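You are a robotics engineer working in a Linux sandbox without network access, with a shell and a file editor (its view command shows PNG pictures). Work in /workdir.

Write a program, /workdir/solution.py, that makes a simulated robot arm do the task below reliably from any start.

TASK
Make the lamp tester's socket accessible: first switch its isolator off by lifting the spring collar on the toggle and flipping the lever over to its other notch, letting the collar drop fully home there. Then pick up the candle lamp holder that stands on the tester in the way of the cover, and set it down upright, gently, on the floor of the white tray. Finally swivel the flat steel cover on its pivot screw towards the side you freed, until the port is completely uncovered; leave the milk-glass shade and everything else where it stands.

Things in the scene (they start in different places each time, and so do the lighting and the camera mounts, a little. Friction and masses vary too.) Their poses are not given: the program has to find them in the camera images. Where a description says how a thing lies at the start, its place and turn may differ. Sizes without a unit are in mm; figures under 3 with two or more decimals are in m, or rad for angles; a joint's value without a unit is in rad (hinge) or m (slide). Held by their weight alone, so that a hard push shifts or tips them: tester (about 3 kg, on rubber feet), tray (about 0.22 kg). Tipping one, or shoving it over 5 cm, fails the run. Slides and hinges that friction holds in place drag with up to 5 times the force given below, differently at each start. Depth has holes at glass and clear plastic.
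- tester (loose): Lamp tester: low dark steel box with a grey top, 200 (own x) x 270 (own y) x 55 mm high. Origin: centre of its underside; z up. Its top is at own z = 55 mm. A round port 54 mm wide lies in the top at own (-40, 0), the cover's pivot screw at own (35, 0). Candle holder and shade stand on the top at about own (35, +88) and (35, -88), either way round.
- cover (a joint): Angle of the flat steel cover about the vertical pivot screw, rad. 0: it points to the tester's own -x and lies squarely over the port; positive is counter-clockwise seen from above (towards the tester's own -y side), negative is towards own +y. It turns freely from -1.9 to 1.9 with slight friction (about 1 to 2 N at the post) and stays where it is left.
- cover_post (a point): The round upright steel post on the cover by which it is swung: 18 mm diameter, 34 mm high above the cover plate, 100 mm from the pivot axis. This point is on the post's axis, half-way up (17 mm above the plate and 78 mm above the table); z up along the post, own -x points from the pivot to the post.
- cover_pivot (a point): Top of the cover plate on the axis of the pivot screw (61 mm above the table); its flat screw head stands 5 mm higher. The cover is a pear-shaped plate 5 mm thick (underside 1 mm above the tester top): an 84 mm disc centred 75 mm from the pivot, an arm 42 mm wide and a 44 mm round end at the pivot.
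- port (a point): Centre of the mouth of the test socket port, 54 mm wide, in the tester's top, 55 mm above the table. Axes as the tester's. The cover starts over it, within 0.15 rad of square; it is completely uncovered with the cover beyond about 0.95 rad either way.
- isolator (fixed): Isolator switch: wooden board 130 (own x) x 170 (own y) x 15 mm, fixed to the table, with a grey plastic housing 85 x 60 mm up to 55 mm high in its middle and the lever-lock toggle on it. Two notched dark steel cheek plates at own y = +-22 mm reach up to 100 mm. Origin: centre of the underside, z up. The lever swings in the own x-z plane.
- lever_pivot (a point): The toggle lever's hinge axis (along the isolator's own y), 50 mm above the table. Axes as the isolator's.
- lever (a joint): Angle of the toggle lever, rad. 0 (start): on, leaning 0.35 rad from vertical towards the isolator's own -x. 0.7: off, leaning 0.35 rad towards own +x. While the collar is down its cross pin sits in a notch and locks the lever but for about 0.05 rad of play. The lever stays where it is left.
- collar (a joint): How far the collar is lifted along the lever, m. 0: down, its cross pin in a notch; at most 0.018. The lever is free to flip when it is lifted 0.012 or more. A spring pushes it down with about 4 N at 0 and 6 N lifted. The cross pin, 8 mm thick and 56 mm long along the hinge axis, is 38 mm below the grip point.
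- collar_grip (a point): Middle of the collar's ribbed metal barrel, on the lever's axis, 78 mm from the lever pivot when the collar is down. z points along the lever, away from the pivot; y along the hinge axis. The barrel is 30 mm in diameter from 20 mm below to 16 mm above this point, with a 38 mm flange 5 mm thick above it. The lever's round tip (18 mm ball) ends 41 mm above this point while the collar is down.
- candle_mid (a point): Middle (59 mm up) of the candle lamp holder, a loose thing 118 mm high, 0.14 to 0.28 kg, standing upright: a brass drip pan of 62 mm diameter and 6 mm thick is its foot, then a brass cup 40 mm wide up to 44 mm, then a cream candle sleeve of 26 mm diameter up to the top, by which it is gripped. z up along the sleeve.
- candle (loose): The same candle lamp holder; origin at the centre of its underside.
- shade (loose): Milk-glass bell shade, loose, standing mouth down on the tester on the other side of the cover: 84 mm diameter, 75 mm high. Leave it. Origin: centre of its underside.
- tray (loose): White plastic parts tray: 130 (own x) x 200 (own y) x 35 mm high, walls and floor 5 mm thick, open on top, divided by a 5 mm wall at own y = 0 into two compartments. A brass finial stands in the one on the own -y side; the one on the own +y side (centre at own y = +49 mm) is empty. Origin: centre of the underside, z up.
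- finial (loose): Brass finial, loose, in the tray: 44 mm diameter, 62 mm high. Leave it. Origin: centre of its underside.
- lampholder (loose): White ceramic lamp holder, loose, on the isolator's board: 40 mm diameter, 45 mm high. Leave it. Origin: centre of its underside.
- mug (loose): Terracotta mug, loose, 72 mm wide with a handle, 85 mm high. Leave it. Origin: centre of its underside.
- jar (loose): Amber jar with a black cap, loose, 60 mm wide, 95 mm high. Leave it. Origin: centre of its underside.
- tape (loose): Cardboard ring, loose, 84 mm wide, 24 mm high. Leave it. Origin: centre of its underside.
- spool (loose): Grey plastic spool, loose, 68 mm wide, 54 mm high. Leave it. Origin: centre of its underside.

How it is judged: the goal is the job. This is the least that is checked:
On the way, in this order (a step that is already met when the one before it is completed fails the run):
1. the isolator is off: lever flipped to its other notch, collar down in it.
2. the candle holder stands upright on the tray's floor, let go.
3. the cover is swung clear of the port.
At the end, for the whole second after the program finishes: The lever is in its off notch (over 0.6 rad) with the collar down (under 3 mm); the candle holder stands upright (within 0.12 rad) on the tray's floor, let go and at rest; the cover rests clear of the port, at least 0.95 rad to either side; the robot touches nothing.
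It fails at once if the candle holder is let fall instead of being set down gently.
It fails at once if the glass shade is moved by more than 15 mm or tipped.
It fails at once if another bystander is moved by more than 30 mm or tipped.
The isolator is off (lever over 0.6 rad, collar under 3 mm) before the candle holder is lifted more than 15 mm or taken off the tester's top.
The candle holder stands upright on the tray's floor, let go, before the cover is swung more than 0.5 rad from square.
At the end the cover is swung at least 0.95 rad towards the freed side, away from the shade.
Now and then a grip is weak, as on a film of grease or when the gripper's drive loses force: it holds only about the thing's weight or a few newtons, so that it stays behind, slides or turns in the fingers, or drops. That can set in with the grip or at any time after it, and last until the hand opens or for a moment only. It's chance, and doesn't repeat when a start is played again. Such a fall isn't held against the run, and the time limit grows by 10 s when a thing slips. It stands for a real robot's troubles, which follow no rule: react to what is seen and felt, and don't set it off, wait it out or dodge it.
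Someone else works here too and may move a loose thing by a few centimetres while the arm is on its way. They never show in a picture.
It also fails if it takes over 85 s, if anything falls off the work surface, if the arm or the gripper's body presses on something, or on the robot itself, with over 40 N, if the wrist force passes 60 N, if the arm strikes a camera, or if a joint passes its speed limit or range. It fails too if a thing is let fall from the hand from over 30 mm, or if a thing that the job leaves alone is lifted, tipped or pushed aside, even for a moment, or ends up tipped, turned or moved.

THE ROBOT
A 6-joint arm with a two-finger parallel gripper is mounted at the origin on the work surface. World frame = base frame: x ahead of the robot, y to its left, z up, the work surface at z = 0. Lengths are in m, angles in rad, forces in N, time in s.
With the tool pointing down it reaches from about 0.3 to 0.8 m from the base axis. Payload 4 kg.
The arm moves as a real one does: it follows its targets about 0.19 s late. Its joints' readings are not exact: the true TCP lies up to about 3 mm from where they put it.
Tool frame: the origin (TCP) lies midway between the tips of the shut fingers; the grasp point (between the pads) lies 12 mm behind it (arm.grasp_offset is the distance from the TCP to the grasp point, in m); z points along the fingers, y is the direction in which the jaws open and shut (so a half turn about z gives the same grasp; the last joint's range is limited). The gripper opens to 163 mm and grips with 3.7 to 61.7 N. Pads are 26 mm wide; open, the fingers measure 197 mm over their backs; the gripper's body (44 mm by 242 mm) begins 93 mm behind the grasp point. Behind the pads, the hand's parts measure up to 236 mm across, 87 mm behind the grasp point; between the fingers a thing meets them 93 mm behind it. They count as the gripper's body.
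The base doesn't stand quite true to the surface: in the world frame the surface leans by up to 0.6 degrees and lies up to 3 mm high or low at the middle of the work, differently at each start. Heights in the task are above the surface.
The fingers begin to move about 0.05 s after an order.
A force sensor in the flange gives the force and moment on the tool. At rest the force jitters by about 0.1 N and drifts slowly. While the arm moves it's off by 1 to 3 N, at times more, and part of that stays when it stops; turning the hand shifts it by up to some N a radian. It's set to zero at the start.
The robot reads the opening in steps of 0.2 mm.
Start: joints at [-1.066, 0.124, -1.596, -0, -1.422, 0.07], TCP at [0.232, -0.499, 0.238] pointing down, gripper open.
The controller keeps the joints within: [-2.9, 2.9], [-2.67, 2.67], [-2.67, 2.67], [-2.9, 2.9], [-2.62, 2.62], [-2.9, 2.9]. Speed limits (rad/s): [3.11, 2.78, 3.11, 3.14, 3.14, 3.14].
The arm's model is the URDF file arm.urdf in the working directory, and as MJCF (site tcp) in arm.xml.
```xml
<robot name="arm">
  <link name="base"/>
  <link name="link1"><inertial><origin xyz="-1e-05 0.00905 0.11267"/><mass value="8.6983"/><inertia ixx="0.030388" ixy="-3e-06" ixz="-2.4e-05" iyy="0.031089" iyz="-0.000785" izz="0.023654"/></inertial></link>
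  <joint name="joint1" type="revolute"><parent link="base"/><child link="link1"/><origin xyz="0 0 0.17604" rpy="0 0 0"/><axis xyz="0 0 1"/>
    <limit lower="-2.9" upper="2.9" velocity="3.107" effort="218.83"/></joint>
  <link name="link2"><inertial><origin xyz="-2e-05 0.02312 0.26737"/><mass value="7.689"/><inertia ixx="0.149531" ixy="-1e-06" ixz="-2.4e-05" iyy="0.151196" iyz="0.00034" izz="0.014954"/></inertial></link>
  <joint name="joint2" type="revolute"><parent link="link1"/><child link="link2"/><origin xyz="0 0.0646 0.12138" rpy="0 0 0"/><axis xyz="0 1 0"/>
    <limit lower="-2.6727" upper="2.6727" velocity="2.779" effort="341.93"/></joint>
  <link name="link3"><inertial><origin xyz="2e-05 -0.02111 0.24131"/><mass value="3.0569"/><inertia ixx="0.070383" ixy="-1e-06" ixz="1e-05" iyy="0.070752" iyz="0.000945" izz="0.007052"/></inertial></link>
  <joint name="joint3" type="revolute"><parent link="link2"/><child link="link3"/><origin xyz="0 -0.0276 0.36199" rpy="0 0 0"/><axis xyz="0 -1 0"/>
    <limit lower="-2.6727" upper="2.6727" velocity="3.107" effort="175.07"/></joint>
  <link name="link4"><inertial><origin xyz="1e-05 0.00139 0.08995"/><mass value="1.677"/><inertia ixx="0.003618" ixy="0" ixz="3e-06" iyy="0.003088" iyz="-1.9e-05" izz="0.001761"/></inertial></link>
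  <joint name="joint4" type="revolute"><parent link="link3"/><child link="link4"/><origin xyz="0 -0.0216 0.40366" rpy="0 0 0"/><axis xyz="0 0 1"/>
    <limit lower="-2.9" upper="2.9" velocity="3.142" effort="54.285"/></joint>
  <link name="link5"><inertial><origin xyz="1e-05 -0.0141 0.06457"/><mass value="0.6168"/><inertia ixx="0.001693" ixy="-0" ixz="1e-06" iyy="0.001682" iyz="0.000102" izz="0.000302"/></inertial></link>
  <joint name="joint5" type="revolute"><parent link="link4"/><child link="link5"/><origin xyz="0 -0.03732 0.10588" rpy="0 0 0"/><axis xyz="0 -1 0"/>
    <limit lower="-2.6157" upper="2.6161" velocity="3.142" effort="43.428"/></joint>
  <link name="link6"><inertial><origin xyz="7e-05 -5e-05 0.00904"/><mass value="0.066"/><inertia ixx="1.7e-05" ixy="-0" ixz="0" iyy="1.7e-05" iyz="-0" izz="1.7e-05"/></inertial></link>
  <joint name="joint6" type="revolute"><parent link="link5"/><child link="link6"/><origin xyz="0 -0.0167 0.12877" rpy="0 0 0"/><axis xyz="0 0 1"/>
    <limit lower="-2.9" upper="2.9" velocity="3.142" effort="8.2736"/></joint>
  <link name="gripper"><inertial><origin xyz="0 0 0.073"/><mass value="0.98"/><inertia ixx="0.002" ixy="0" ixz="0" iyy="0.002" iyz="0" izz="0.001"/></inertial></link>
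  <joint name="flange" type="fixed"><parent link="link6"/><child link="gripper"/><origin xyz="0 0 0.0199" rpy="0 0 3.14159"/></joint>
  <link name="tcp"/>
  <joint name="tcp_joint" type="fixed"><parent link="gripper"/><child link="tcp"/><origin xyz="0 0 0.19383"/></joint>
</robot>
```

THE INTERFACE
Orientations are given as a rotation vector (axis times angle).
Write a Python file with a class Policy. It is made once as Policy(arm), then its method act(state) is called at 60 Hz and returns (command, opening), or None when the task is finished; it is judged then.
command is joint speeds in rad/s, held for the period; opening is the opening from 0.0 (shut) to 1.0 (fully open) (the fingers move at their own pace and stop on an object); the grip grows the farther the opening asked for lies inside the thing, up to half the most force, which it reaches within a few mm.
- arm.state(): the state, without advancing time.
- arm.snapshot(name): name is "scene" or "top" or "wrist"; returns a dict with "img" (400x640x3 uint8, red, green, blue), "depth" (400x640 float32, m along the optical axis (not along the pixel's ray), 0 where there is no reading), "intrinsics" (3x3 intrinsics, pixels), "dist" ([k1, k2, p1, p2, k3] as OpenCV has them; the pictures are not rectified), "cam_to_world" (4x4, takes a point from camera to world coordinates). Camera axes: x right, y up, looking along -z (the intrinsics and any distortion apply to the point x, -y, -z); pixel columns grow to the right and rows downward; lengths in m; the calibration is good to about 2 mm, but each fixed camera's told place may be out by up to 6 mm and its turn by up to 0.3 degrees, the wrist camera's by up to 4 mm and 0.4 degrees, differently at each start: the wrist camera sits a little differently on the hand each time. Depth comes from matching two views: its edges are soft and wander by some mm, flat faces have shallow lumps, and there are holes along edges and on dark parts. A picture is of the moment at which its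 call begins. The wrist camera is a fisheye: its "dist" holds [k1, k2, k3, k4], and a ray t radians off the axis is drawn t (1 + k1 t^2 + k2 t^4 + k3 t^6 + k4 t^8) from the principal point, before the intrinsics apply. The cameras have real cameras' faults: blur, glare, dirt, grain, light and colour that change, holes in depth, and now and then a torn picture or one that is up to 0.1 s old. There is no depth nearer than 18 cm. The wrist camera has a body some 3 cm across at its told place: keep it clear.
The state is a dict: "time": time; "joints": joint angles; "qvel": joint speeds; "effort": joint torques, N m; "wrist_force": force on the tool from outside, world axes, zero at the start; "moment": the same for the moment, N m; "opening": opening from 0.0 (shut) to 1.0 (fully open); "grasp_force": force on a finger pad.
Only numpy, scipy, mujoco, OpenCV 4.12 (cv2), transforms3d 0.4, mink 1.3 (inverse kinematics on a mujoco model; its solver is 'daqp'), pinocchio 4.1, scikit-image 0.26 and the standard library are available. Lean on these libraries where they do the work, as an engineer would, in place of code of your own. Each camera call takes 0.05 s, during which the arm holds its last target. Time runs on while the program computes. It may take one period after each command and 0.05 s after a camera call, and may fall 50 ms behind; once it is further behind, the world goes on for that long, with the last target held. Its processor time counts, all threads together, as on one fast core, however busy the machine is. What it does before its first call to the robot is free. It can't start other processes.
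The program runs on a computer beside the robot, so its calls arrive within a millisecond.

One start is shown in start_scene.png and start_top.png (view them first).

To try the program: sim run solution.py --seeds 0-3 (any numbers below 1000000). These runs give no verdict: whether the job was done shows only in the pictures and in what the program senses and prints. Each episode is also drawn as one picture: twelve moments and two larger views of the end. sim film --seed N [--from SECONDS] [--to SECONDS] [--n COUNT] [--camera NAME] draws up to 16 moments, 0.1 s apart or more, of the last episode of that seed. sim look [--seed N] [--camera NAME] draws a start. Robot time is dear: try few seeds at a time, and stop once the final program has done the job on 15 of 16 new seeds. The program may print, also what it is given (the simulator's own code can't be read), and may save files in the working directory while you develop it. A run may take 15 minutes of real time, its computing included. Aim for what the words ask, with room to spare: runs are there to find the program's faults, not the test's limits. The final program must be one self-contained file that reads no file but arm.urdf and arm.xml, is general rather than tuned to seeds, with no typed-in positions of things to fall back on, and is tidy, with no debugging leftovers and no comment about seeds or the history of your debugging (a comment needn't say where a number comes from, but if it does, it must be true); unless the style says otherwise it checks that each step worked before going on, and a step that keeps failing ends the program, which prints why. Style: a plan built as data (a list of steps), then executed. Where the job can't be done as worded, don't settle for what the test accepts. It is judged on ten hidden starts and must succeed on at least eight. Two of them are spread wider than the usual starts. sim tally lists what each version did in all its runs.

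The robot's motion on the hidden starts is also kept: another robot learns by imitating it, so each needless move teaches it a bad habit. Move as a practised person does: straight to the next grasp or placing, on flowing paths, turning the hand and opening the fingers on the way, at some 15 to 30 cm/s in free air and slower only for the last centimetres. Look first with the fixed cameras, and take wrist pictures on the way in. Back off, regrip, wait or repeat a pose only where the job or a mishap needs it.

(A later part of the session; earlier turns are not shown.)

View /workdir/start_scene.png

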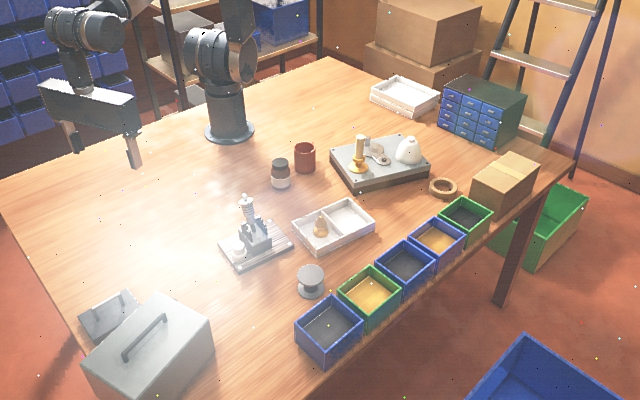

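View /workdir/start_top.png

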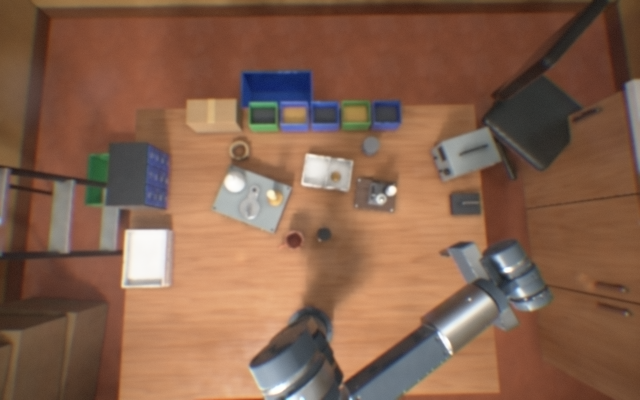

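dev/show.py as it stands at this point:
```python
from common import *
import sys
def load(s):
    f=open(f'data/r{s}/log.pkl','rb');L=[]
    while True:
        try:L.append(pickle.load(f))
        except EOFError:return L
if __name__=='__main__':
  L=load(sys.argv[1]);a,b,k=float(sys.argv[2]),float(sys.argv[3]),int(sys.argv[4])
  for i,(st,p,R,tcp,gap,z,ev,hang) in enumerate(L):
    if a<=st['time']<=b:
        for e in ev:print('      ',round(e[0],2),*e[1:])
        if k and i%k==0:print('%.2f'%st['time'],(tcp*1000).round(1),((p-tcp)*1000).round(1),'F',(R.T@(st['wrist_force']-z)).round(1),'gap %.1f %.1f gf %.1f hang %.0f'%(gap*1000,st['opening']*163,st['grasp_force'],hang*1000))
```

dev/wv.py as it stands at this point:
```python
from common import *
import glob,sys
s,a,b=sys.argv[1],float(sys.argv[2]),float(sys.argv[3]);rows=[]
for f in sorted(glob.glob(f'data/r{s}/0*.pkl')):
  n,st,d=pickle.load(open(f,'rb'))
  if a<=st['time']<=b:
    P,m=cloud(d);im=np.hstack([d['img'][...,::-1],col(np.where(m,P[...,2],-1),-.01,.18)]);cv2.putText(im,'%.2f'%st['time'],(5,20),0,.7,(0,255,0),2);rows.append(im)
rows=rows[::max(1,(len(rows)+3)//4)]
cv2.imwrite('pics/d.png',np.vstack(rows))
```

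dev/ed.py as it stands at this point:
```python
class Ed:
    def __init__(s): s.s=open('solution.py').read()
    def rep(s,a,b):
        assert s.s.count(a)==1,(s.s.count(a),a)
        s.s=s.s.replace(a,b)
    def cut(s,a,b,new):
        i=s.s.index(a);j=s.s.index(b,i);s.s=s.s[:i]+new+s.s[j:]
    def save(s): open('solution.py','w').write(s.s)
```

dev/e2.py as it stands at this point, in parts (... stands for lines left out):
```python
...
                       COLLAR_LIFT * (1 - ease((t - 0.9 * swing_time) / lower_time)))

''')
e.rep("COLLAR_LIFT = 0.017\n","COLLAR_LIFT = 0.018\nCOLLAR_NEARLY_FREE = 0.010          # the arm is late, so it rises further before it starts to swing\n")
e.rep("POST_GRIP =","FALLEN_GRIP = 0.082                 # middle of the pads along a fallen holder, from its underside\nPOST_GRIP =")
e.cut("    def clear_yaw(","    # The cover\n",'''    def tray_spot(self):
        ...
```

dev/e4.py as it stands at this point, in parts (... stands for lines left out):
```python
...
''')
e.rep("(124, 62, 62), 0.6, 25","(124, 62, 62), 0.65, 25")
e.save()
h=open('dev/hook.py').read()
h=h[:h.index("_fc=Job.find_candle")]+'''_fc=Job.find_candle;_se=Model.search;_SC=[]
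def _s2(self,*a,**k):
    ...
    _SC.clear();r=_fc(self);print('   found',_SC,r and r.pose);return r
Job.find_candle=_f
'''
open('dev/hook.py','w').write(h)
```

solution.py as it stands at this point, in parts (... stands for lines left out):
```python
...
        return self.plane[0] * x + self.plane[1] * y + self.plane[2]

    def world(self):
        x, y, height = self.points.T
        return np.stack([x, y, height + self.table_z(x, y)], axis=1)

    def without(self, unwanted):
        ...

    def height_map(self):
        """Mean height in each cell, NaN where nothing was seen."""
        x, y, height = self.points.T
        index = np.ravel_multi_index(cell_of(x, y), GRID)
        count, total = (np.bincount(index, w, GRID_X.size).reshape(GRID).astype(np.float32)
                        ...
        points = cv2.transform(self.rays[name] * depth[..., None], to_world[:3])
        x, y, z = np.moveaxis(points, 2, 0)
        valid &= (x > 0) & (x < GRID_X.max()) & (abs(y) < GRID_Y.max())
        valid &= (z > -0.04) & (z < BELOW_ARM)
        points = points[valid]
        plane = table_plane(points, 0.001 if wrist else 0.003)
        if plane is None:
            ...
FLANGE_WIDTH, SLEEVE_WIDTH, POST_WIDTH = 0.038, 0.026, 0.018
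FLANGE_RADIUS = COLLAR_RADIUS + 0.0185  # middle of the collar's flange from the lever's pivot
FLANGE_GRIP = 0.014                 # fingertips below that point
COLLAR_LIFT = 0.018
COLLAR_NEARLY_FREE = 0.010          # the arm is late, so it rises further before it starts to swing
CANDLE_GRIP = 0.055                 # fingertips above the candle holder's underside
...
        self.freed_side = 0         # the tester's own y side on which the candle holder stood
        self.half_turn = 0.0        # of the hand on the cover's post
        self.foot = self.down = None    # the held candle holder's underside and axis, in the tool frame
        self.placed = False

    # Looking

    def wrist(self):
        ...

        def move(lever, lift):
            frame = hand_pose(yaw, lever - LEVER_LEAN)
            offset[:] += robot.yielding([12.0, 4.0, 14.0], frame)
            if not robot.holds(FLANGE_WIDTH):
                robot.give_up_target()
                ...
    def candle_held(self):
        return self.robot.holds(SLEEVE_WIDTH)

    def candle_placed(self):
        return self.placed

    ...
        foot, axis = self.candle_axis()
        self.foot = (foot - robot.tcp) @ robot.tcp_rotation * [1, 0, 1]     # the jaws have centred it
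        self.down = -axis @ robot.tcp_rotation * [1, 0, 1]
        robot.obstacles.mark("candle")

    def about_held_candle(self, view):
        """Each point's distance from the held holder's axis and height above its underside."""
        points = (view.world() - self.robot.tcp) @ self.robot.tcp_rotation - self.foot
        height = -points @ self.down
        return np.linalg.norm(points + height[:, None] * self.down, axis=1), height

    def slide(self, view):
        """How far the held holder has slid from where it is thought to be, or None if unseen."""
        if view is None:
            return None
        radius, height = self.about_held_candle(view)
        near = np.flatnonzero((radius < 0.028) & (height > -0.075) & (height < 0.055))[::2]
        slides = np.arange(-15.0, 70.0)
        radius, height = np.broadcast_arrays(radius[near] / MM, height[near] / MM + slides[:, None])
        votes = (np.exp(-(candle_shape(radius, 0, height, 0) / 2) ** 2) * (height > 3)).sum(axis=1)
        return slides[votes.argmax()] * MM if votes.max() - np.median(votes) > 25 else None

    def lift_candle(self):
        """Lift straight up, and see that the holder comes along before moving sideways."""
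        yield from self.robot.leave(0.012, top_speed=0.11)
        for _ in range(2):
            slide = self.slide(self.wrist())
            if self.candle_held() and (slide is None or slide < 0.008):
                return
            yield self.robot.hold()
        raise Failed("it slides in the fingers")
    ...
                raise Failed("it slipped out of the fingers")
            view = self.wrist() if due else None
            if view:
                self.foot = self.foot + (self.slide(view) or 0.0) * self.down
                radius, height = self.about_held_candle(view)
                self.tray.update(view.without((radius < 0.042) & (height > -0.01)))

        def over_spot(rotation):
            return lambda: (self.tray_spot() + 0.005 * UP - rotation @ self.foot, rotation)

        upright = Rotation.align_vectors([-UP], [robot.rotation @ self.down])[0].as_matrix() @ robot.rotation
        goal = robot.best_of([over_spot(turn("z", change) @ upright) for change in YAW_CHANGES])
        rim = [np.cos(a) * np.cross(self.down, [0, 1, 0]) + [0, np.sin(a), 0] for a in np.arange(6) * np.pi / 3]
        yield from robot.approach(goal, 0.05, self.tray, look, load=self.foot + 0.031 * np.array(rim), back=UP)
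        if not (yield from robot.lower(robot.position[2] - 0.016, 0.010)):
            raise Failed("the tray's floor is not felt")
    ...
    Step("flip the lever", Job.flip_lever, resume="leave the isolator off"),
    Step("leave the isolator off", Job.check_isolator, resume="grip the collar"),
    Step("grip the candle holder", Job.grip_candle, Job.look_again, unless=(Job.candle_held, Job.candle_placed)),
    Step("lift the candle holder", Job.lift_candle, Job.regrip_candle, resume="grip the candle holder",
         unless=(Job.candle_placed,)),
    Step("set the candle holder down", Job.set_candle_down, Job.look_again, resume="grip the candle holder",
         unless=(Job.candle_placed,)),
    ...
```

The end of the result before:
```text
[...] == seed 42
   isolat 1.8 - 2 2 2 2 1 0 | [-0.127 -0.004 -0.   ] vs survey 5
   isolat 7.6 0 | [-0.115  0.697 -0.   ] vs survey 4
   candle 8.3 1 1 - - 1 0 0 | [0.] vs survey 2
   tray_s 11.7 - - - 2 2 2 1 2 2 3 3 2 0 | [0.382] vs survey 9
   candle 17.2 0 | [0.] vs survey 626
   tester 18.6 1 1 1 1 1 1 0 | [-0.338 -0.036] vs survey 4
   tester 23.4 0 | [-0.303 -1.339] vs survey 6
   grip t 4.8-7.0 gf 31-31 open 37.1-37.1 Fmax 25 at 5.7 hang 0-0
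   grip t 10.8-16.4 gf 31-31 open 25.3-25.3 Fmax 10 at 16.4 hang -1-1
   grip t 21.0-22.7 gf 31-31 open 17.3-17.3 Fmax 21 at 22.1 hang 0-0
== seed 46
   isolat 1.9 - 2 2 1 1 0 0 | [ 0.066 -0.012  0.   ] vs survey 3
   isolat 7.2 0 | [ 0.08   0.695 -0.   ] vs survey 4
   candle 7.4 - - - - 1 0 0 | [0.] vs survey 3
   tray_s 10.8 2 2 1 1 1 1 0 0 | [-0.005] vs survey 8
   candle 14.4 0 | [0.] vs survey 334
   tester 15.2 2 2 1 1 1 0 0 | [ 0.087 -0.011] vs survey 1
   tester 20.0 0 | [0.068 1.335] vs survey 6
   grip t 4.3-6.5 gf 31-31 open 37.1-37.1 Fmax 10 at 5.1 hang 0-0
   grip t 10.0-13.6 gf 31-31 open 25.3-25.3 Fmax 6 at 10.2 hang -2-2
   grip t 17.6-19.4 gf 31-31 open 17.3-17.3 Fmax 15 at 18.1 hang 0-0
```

```bash
cd /workdir; python dev/show.py 22 17.3 26.2 12; python dev/wv.py 22 20.5 24.6; python dev/show.py 21 5.4 7.9 6; python dev/show.py 42 4.8 7.1 6
```

View /workdir/pics/d.png

```text
17.35 [ 451.2 -167.   109.1] [-1.   0.4 -1.4] F [-0.3  0.3 -2.2] gap 19.7 25.3 gf 30.9 hang 0
17.55 [ 451.2 -166.9  109. ] [-0.9  0.4  4.2] F [ 0.1  0.3 -2.6] gap 11.0 25.8 gf 30.0 hang 0
17.75 [ 447.6 -165.9  112.1] [ 2.7 -0.6 22.7] F [0.2 1.1 1.1] gap 11.0 26.2 gf 30.0 hang 0
18.05 [ 452.3 -167.3  143.5] [-2.1  0.7  0.5] F [ 0.1 -0.1  0. ] gap 11.0 26.2 gf 30.0 hang 22
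18.25 [ 451.  -166.9  144.5] [-0.7  0.3 -3. ] F [ 0.6  0.3 -0.2] gap 11.0 26.2 gf 30.0 hang 22
18.45 [ 451.3 -167.   143.9] [-1.1  0.4 -7.4] F [ 0.3 -0.6 -1.6] gap 11.0 26.2 gf 30.0 hang 22
18.65 [ 451.8 -167.1  138.4] [-1.6  0.6 -6.8] F [ 0.3  0.6 -0.8] gap 11.0 26.2 gf 30.0 hang 22
18.85 [ 451.  -166.9  132.2] [-0.7  0.4 -5.7] F [ 0.4  0.4 -1.1] gap 11.0 26.2 gf 30.0 hang 22
19.05 [ 451.  -166.9  127.2] [-0.7  0.3 -5.7] F [-0.2  0.3 -1.3] gap 11.0 26.2 gf 30.0 hang 22
19.25 [ 450.9 -166.9  122.1] [-0.7  0.3 -5.6] F [-0.2  0.1 -0.8] gap 11.0 26.2 gf 30.0 hang 22
19.45 [ 450.9 -166.9  117. ] [-0.7  0.3 -5.5] F [ 0.2 -0.2 -1.7] gap 11.0 26.2 gf 30.0 hang 22
19.65 [ 450.9 -166.9  112. ] [-0.7  0.3 -5.1] F [-0.1  0.1 -1.6] gap 42.0 26.2 gf 30.0 hang 22
19.85 [ 450.5 -166.7  108. ] [-0.3  0.2 -1.1] F [-0.1  0.3  0.1] gap 32.7 39.7 gf 0.0 hang 22
20.05 [ 450.8 -166.8  107.7] [-0.6  0.3 -0.8] F [-0.4  0.5  0.1] gap 24.7 29.2 gf 0.0 hang 22
20.25 [ 450.9 -166.9  107.7] [-0.7  0.3 -0.6] F [-0.4  0.4 -0.2] gap 11.0 25.3 gf 30.9 hang 22
20.45 [ 450.5 -166.7  107.8] [-0.2  0.2 15.3] F [-0.   0.6  2.3] gap 11.0 25.3 gf 30.8 hang 22
20.70 [ 449.9 -166.6  129. ] [ 0.5  0.3 16.5] F [-0.1 -0.2  2. ] gap 11.0 25.3 gf 30.9 hang -1
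       20.87 tray_shape None
20.95 [ 454.6 -162.1  155.1] [12.3 16.3 11.8] F [-0.9 -0.4  1.5] gap 11.0 25.3 gf 30.9 hang -1
       21.1 tray_shape [ 0.6143  0.0092 -0.003  -0.3594]
21.20 [ 479.7 -133.6  169.3] [21.5 30.   2.3] F [0.9 1.2 2. ] gap 11.0 25.3 gf 30.8 hang 66
       21.33 tray_shape [ 0.6118  0.009  -0.0031 -0.3883]
21.45 [511.4 -92.3 182.8] [24.9 31.4 27.3] F [0.1 1.  1.9] gap 11.0 25.3 gf 30.9 hang 60
       21.57 tray_shape [ 0.6138  0.0098 -0.0032 -0.3894]
21.70 [546.7 -50.5 224.5] [24.7 32.2 25.2] F [0.4 1.4 0.4] gap 11.0 25.7 gf 15.2 hang -99
       21.8 tray_shape [ 0.6134  0.0099 -0.0033 -0.3798]
21.95 [580.7  -9.1 256. ] [23.2 30.3 24.4] F [0.8 1.1 2.5] gap 11.0 25.3 gf 30.8 hang 64
       22.03 tray_shape [ 0.6132  0.0106 -0.0035 -0.3851]
22.20 [610.8  28.2 289.5] [16.8 21.9 18.6] F [-0.9  0.3  2.3] gap 11.0 25.3 gf 30.9 hang 25
22.40 [627.7  49.5 309. ] [3.9 5.6 8.4] F [1.3 0.6 1.4] gap 11.0 25.3 gf 30.8 hang 25
       22.5 tray_shape [ 0.6133  0.0123 -0.0036 -0.3824]
22.65 [631.1  54.9 321. ] [ 0.6  0.5 18.6] F [0.7 0.6 3.3] gap 11.0 25.3 gf 30.8 hang 50
22.85 [631.4  54.9 343.5] [ 0.4  0.9 21.5] F [-1.5  1.2  0.8] gap 11.0 25.3 gf 30.8 hang 50
       23.02 tray_shape [ 0.614   0.0107 -0.0037 -0.389 ]
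23.10 [632.7  55.8 369. ] [-0.8  0.3  8.9] F [0.4 0.7 2.1] gap 11.0 25.3 gf 30.9 hang 50
23.30 [630.8  56.  381.9] [ 1.2  0.3 25.9] F [1.1 0.3 2.9] gap 11.0 25.3 gf 30.9 hang 50
23.50 [632.5  56.4 408.5] [-0.5 -0.  12.3] F [-1.   0.2  1.4] gap 11.0 25.3 gf 30.8 hang 50
       23.55 tray_shape [ 0.6145  0.0095 -0.0037 -0.3626]
23.75 [631.5  56.4 421.9] [ 0.6  0.1 22.7] F [0.4 1.2 3.9] gap 11.0 25.3 gf 30.8 hang 49
23.95 [631.8  56.4 446.2] [ 0.3 -0.  16.6] F [0.2 1.9 1.9] gap 11.0 25.3 gf 30.9 hang 49
24.25 [632.1  56.5 462.5] [ 0.1 -0.1  9.4] F [-0.6  0.5  2.5] gap 11.0 25.3 gf 30.8 hang 49
24.55 [633.   56.6 480.4] [-0.9 -0.2  0.7] F [0.5 0.  1.4] gap 11.0 25.3 gf 30.9 hang 59
24.75 [632.6  56.5 480.7] [-0.4 -0.1 -3.8] F [0.  0.6 0.4] gap 11.0 25.3 gf 30.9 hang 59
24.95 [632.3  56.5 476.6] [-0.1 -0.1 -4.7] F [-0.2  0.2  0.3] gap 11.0 25.3 gf 30.8 hang 59
25.15 [631.9  56.5 472.4] [ 0.2 -0.  -3.8] F [-1.   0.1 -0.4] gap 42.0 25.3 gf 30.9 hang 59
25.35 [631.9  56.5 470.2] [ 0.2 -0.  -1.6] F [ 0.5  0.1 -0.5] gap 30.0 37.2 gf 0.0 hang 59
25.55 [632.2  56.5 469.8] [-0.1 -0.1 -1.2] F [ 1.1 -0.5 -0.3] gap 22.0 26.3 gf 0.0 hang 59
25.75 [632.2  56.5 469.5] [-0.1 -0.1 -0.9] F [ 0.6 -0.  -0.2] gap 14.0 18.3 gf 0.0 hang 59
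25.95 [632.2  56.5 469.4] [-0.1 -0.1 -0.8] F [ 0.9 -0.2 -0.5] gap 11.0 11.4 gf 0.0 hang 59
26.15 [632.2  56.5 469.4] [-1.  -1.2 -2.2] F [ 0.9 -0.1 -0.3] gap 66.0 11.1 gf 0.0 hang 59
5.46 [513.6 404.9 127.8] [-0.4 -1.1 -1.5] F [-0.1  0.4 -0.7] gap 34.7 38.9 gf 0.0 hang 0
5.56 [513.4 404.8 127.7] [-0.3 -1.  -1.3] F [-1.4  6.2 -7.6] gap 26.7 37.1 gf 30.8 hang 0
5.66 [513.4 404.8 127.7] [-0.2  0.1  0.6] F [-1.5  5.7 -7.7] gap 23.0 37.1 gf 30.8 hang 0
5.76 [513.3 404.8 127.7] [-1.2  1.1  4.3] F [-1.3  4.2 -6.6] gap 23.0 37.1 gf 30.8 hang 0
5.86 [513.2 404.6 127.8] [-2.3  2.7  9.7] F [-0.  -1.  -2.6] gap 23.0 37.1 gf 30.9 hang 0
5.96 [512.6 404.8 129.3] [-3.   3.9 13. ] F [ 1.9 -4.7  4.9] gap 23.0 37.1 gf 30.9 hang 0
6.06 [511.5 406.2 134.2] [-2.5  3.1 10.3] F [ 1.2 -2.8  6.5] gap 23.0 37.1 gf 30.8 hang 0
6.16 [510.4 407.5 139. ] [-1.2  1.6  5.5] F [ 0.5 -2.1  6.4] gap 23.0 37.1 gf 30.8 hang 0
6.26 [509.7 408.3 142.3] [ 1.5 -1.3  3.3] F [ 0.2 -0.8  7.1] gap 23.0 37.1 gf 30.8 hang 0
6.36 [509.6 408.4 143.8] [ 5.5 -5.6  3.5] F [ 0.2 -1.   8.5] gap 23.0 37.1 gf 30.9 hang 0
6.46 [510.5 407.5 145.3] [ 10.2 -10.7   3.9] F [-1.  -0.1  8. ] gap 23.0 37.1 gf 30.8 hang 0
6.56 [514.6 403.4 147.4] [ 12.7 -13.7   3.4] F [-0.8 -0.4  9.2] gap 23.0 37.1 gf 30.9 hang 0
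6.66 [520.9 396.9 149.7] [ 13.8 -15.    1.8] F [-0.9 -0.4 14.4] gap 23.0 37.1 gf 30.9 hang 0
6.76 [528.1 389.3 151.6] [ 13.9 -15.3  -0.6] F [-1.8 -2.4 23.4] gap 23.0 37.1 gf 30.9 hang 0
6.86 [535.7 381.5 152.3] [ 13.3 -14.9  -3. ] F [-4.3 -3.6 20.2] gap 23.0 37.1 gf 30.9 hang 0
6.96 [543.1 374.  151.9] [ 11.9 -13.8  -4.8] F [-5.4 -2.4 15.7] gap 23.0 37.1 gf 30.8 hang 0
7.06 [549.8 366.9 150.7] [  9.7 -11.7  -5.6] F [-5.  -4.3 14. ] gap 23.0 37.1 gf 30.9 hang 0
7.16 [555.5 361.  149.1] [ 6.9 -8.5 -5.7] F [-6.4 -7.2 12.9] gap 23.0 37.1 gf 30.8 hang 0
7.26 [559.8 356.5 147.4] [ 2.6 -3.8 -7.2] F [-5.9 -5.9 11.4] gap 23.0 37.1 gf 30.8 hang 0
7.36 [562.2 354.2 145.8] [ -1.   -0.1 -10.3] F [-4.4 -3.   6. ] gap 23.0 37.1 gf 30.8 hang 0
7.46 [563.  353.9 144. ] [ -3.    1.4 -13.3] F [-4.5  3.8  5.2] gap 23.0 37.1 gf 30.8 hang 0
7.56 [562.9 354.  139.8] [ -3.8   2.2 -12.6] F [-7.1  3.3  3.1] gap 23.0 37.1 gf 30.8 hang 0
7.66 [562.  354.8 135.3] [-3.   1.6 -8.8] F [-13.3   2.2   0.6] gap 23.0 37.1 gf 30.8 hang 0
7.76 [561.3 355.5 132.8] [-2.4  1.  -6.3] F [-13.1   3.3   0.1] gap 23.0 37.1 gf 30.8 hang 0
7.86 [561.5 355.7 131.9] [-2.6  0.7 -5.4] F [ 2.2  0.2 -0.7] gap 68.0 39.4 gf 0.0 hang 0
4.80 [587.5 -27.4 130.9] [-1.3 -1.8 -1.6] F [-2.3  4.2 -4.6] gap 27.7 37.1 gf 30.8 hang 0
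4.90 [587.5 -27.4 130.9] [-0.4  0.1  1. ] F [-2.   2.5 -6.2] gap 23.0 37.1 gf 30.8 hang 0
5.00 [587.5 -27.4 130.8] [-1.9  0.3  5.3] F [-1.9  2.5 -6.3] gap 23.0 37.1 gf 30.8 hang 0
5.10 [587.2 -27.4 131.1] [-3.7  0.5 10.6] F [5.1 1.8 3.9] gap 23.0 37.1 gf 30.9 hang 0
5.20 [585.9 -27.3 134.4] [-4.1  0.6 11.9] F [6.3 1.9 4.2] gap 23.0 37.1 gf 30.9 hang 0
5.30 [584.1 -27.2 139.8] [-2.9  0.5  8. ] F [3.2 1.3 4. ] gap 23.0 37.1 gf 30.9 hang 0
5.40 [582.6 -27.  144.4] [-0.2  0.2  3.9] F [1.1 2.3 6.2] gap 23.0 37.1 gf 30.9 hang 0
5.50 [581.8 -26.9 146.3] [ 5.  -0.4  3.4] F [3.  2.5 7.1] gap 23.0 37.1 gf 30.9 hang 0
5.60 [582.5 -26.9 148.3] [11.2 -1.3  3.4] F [-0.5  5.7  7.6] gap 23.0 37.1 gf 30.9 hang 0
5.70 [587.7 -27.1 150.3] [15.  -2.4  3. ] F [ 3.2 11.3 17.4] gap 23.0 37.1 gf 30.9 hang 0
5.80 [593.8 -27.9 151.8] [19.1 -3.1  2.6] F [-0.8  8.3 10.1] gap 23.0 37.1 gf 30.9 hang 0
5.90 [602.9 -29.  153.6] [20.9 -3.5  1.1] F [-2.2  7.4  9.4] gap 23.0 37.1 gf 30.8 hang 0
6.00 [613.  -30.3 154.8] [21.4 -3.7 -0.9] F [-1.7  5.2  8.5] gap 23.0 37.1 gf 30.9 hang 0
6.10 [623.6 -31.6 155. ] [20.3 -3.6 -2.6] F [-2.7  4.   6.4] gap 23.0 37.1 gf 30.9 hang 0
6.20 [633.8 -32.7 154.1] [18.  -3.4 -3.6] F [-3.6  4.7  6.5] gap 23.0 37.1 gf 30.9 hang 0
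6.30 [642.8 -33.8 152.3] [14.5 -3.  -3.6] F [-3.5  3.9  5.9] gap 23.0 37.1 gf 30.8 hang 0
6.40 [650.3 -34.6 150.3] [ 9.1 -2.4 -3.8] F [-3.9  3.1  5.4] gap 23.0 37.1 gf 30.8 hang 0
6.50 [655.7 -35.3 148.5] [ 2.4 -1.6 -6. ] F [-4.4  2.   5.2] gap 23.0 37.1 gf 30.9 hang 0
6.60 [656.8 -35.6 146.1] [-0.6 -1.1 -8.6] F [-5.2  0.2  6.5] gap 23.0 37.1 gf 30.9 hang 0
6.70 [658.5 -35.8 144.5] [ -3.9  -0.7 -11.4] F [-8.5 -0.8  3.7] gap 23.0 37.1 gf 30.9 hang 0
6.80 [656.6 -35.6 139.7] [-2.8 -0.8 -8.8] F [-7.5 -2.7  2.7] gap 23.0 37.1 gf 30.9 hang 0
6.90 [655.  -35.5 135.3] [-1.2 -0.9 -4.4] F [-6.1 -3.6  2.9] gap 23.0 37.1 gf 30.8 hang 0
7.00 [654.3 -35.4 133.3] [-0.5 -1.  -2.4] F [-6.3 -4.1  2.2] gap 68.0 37.1 gf 30.8 hang 0
7.10 [655.9 -35.5 133.1] [-2.  -0.9 -2.1] F [ 0.3 -0.1  0. ] gap 68.0 46.4 gf 0.0 hang 0
```

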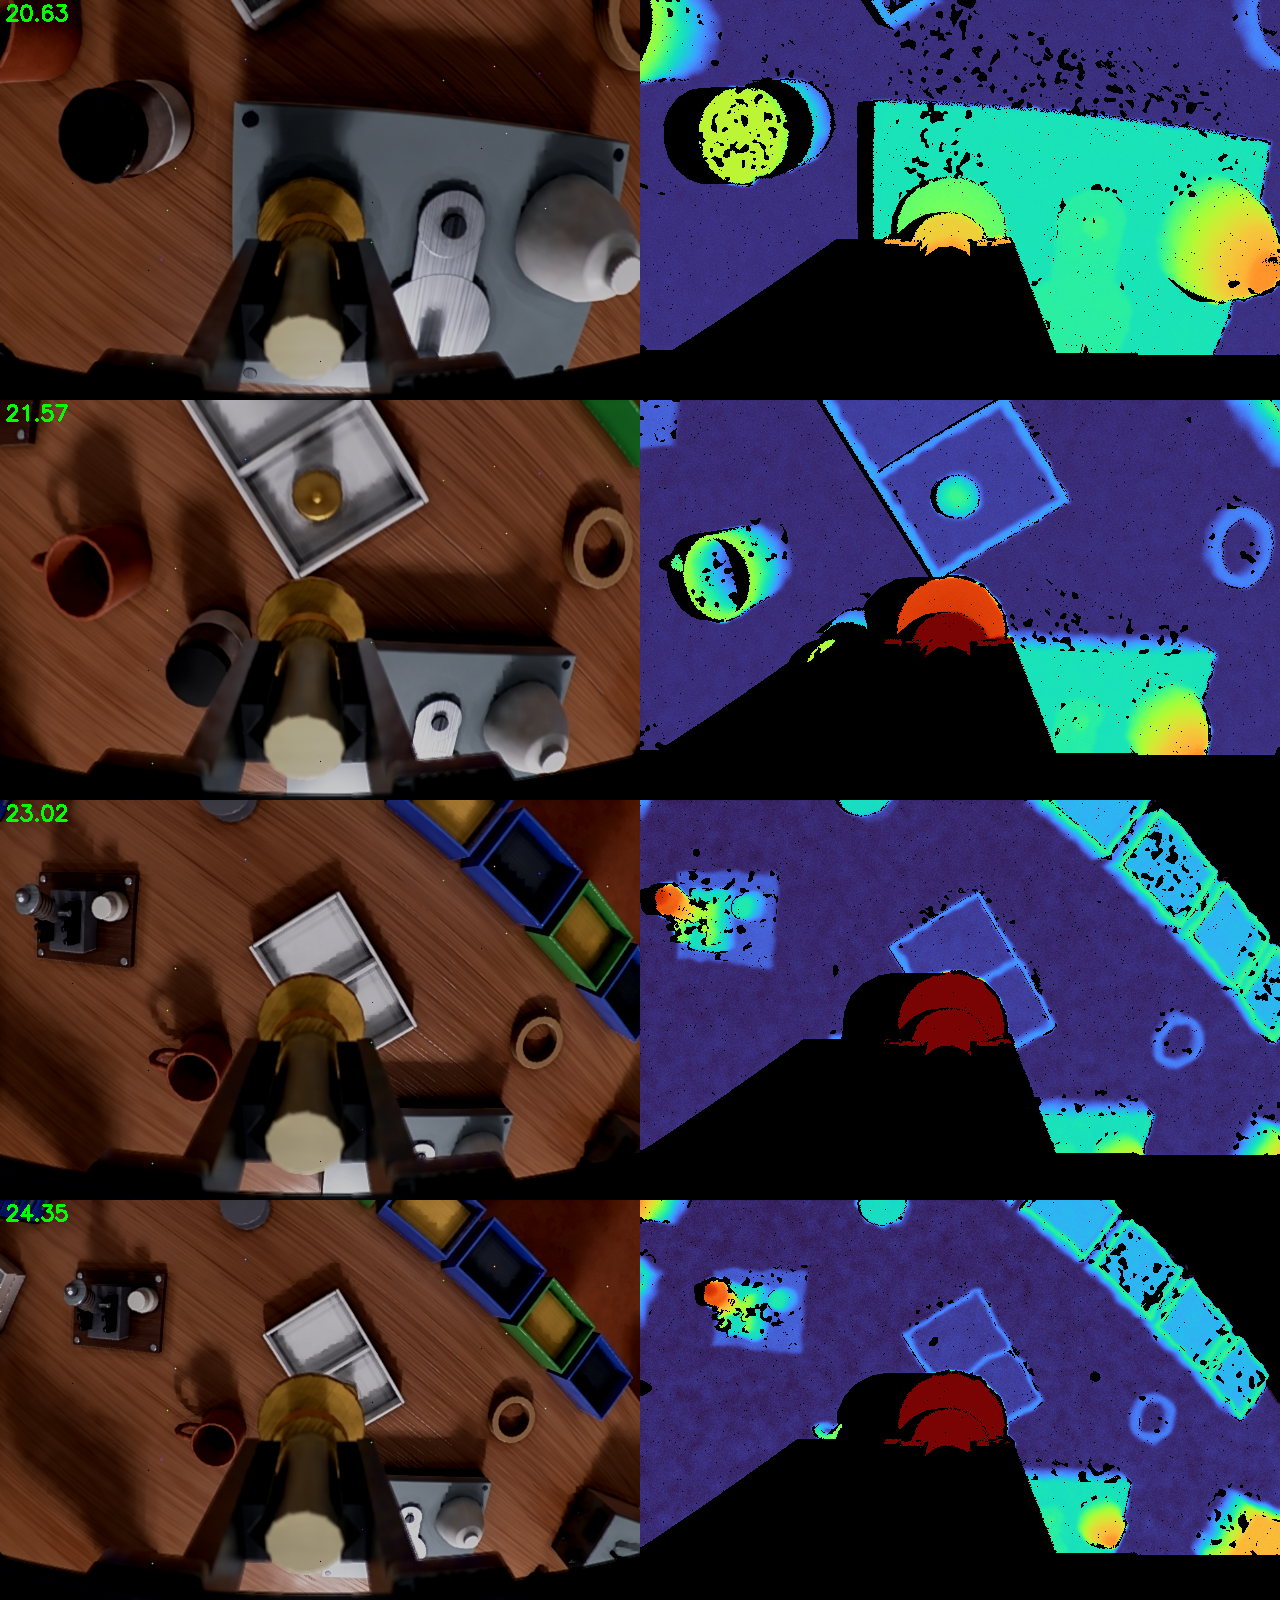

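```bash
cd /workdir; cat > dev/e7.py <<'E'
from ed import *
e=Ed()
e.rep("        valid &= (z > -0.04) & (z < BELOW_ARM)\n","        valid &= z > -0.04\n")
e.rep("""        x, y, height = self.points.T
        index =""","""        x, y, height = self.points[self.points[:, 2] < BELOW_ARM].T
        index =""")
e.rep("COLLAR_LIFT = 0.018","COLLAR_LIFT = 0.017")
e.rep("robot.yielding([12.0, 4.0, 14.0], frame)","robot.yielding([10.0, 4.0, 11.0], frame)")
e.cut("    def about_held_candle(","    def lift_candle(",'''    def about_held_candle(self, view):
        """Each point's distance from the held holder's axis, and height above its underside as gripped."""
        points = (view.world() - self.robot.tcp) @ self.robot.tcp_rotation - self.foot
        height = -points @ self.down
        return np.linalg.norm(points + height[:, None] * self.down, axis=1), height

    def measure_slide(self, view):
        """See how far the holder has slid out of the fingers. It is where the tops of both cup
        and foot show, nearest the hand: whatever lies beneath the holder may mimic them."""
        if view is None:
            return
        radius, height = self.about_held_candle(view)
        slides = np.arange(-8, 66) * MM

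        def count(inner, outer, level):
            ring = height[(radius > inner) & (radius < outer) & (abs(height) < 0.08)]
            return (abs(ring + slides[:, None] - level) < 0.002).sum(axis=1)

        cup, foot = count(0.012, 0.022, 0.044), count(0.020, 0.031, 0.006)
        both = np.flatnonzero((cup > 25) & (foot > 40))
        if len(both):
            self.slide = slides[both[both < both[0] + 6]].mean()

''')
e.rep('''            slide = self.slide(self.wrist())
            if self.candle_held() and (slide is None or slide < 0.008):
                return''','''            self.measure_slide(self.wrist())
            if self.candle_held() and self.slide < 0.008:
                self.lifted = True
                return''')
e.rep("                self.foot = self.foot + (self.slide(view) or 0.0) * self.down\n","                self.measure_slide(view)\n")
e.rep("(height > -0.01)","(height > -self.slide - 0.01)")
e.rep("self.tray_spot() + 0.005 * UP","self.tray_spot() + (0.005 + self.slide) * UP")
e.rep("look, load=self.foot + 0.031 * np.array(rim), back=UP)","look, load, back=UP)")
e.rep("        yield from robot.approach(goal, 0.05, self.tray","        load = self.foot + self.slide * self.down + 0.031 * np.array(rim)\n        yield from robot.approach(goal, 0.05, self.tray")
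e.rep('''        robot.obstacles.mark("candle")
''','''        self.slide, self.lifted = 0.0, False
        robot.obstacles.mark("candle")
''')
e.rep("""        self.placed = False

""","""        self.slide = 0.0            # how far it has slid along that axis since
        self.lifted = self.placed = False

""")
e.rep('''    def candle_placed(self):''','''    def candle_lifted(self):
        return self.lifted

    def candle_placed(self):''')
e.rep('''Job.regrip_candle, resume="grip the candle holder",
         unless=(Job.candle_placed,)),''','''Job.regrip_candle, resume="grip the candle holder",
         unless=(Job.candle_lifted, Job.candle_placed)),''')
e.save()
h=open('dev/hook.py').read()
a=h.index("_SL=[0]");b=h.index("_sv=Job")
h=h[:a]+h[b:];h=h.replace("_SL[0]","s.job.slide")
open('dev/hook.py','w').write(h)
E
python dev/e7.py; cat > dev/t5.py <<'E'
import sys,glob,pickle;sys.path.insert(0,'.')
from solution import *
class A:
    def snapshot(s,n): return s.d
a=A();job=Job(Robot(a));job.foot=np.array([0,0,.0565]);job.down=np.array([0,0,1.])
for r in sorted(glob.glob('data/r*')):
    o=[]
    for f in sorted(glob.glob(r+'/0*.pkl')):
        n,st,a.d=pickle.load(open(f,'rb'))
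        if n=='wrist' and abs(st['opening']*163-26)<2:
            job.robot.sense(st);job.slide=None;job.measure_slide(job.wrist());o.append('-' if job.slide is None else '%.0f'%(job.slide*1000))
    print(r,*o)
E
python dev/t5.py
```

```text
data/r0 -2 -0 -2 -2 -2 -2 -2 -2
data/r1 0 0 0 -0 -0 0 -0 -0 -0
data/r10 -2 -2 -2 -2 -2 -2 -2 -2 -2 -2 -2 -2 -2 -2
data/r11 0 -0 -0 -0 -0 -0 -0 -0 -0
data/r12 6 -2 -2 -2
data/r13 -0 8 -0 -0 19 -0 -6 -0 -0 -0 -0 -0 0 -0
data/r14 -0 -1 -1 -2 50 - - - - - - - - -
data/r15 -2 -2 -2 -2 -2 -2 49
data/r16 -2 -2 -2 -2 -2 -2 -2 -2 -2 -2 -5 -2
data/r2 -2 -2 -2 -2 -2 -2 -2 -2 -2
data/r21 -0 -0 -0 -0 -0 -0 -0 -0 -0 -0 -0
data/r22 12 21 -2 -2 2 -2 -2 0 0 0 0 0 0 0
data/r28 -2 -0 -2 -2 -2 -2 -2 -2 -2 -2 -2
data/r29 12 20 -2 -2 -2 -2 -2 -2 -2 -2 -2 -2 -2 -2 -2 -2 -2
data/r3 -0 -0 -0 -0 -0 -0 -0 -0 -0
data/r30 -2 -2 -2 -2 -2 -2 -2 -2 -2 -2 -2 -2
data/r34 -2 -2 -2 -2 -2 -2 -2 -2 -2
data/r37 -0 -1 -0 -1 -1 -2 -2 -1 -2 -2 -1 -2 -1 -2 -1
data/r38 -2 -2 -2 -2 -2 -2 -2 -2 -2 -2 -2
data/r4 -2 -2 -0 -0 -0 -2 -0 -0 -0 -0
data/r42 -0 -0 -1 -0 -1 -1 -1 -0 -0 -0 -1 -1 -0 -0
data/r46 0 0 -2 -0 -2 -0 0 -0 0
data/r5 -0 -2 -2 -2 -2 -0 -0 -0 0 0 -2
data/r6 0 -0 -0 -0 0 -0 -0 -0 -0
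data/r7 0 -0 -0 -0 -0 -0 -0 -0 -0 -0 -0 -0 -0
data/r8 -0 -0 -2 -0 -0 -0 -0 -0
data/r9 -0 -2 -0 -0 -0 0 -0 -0 0 -2 -0
```

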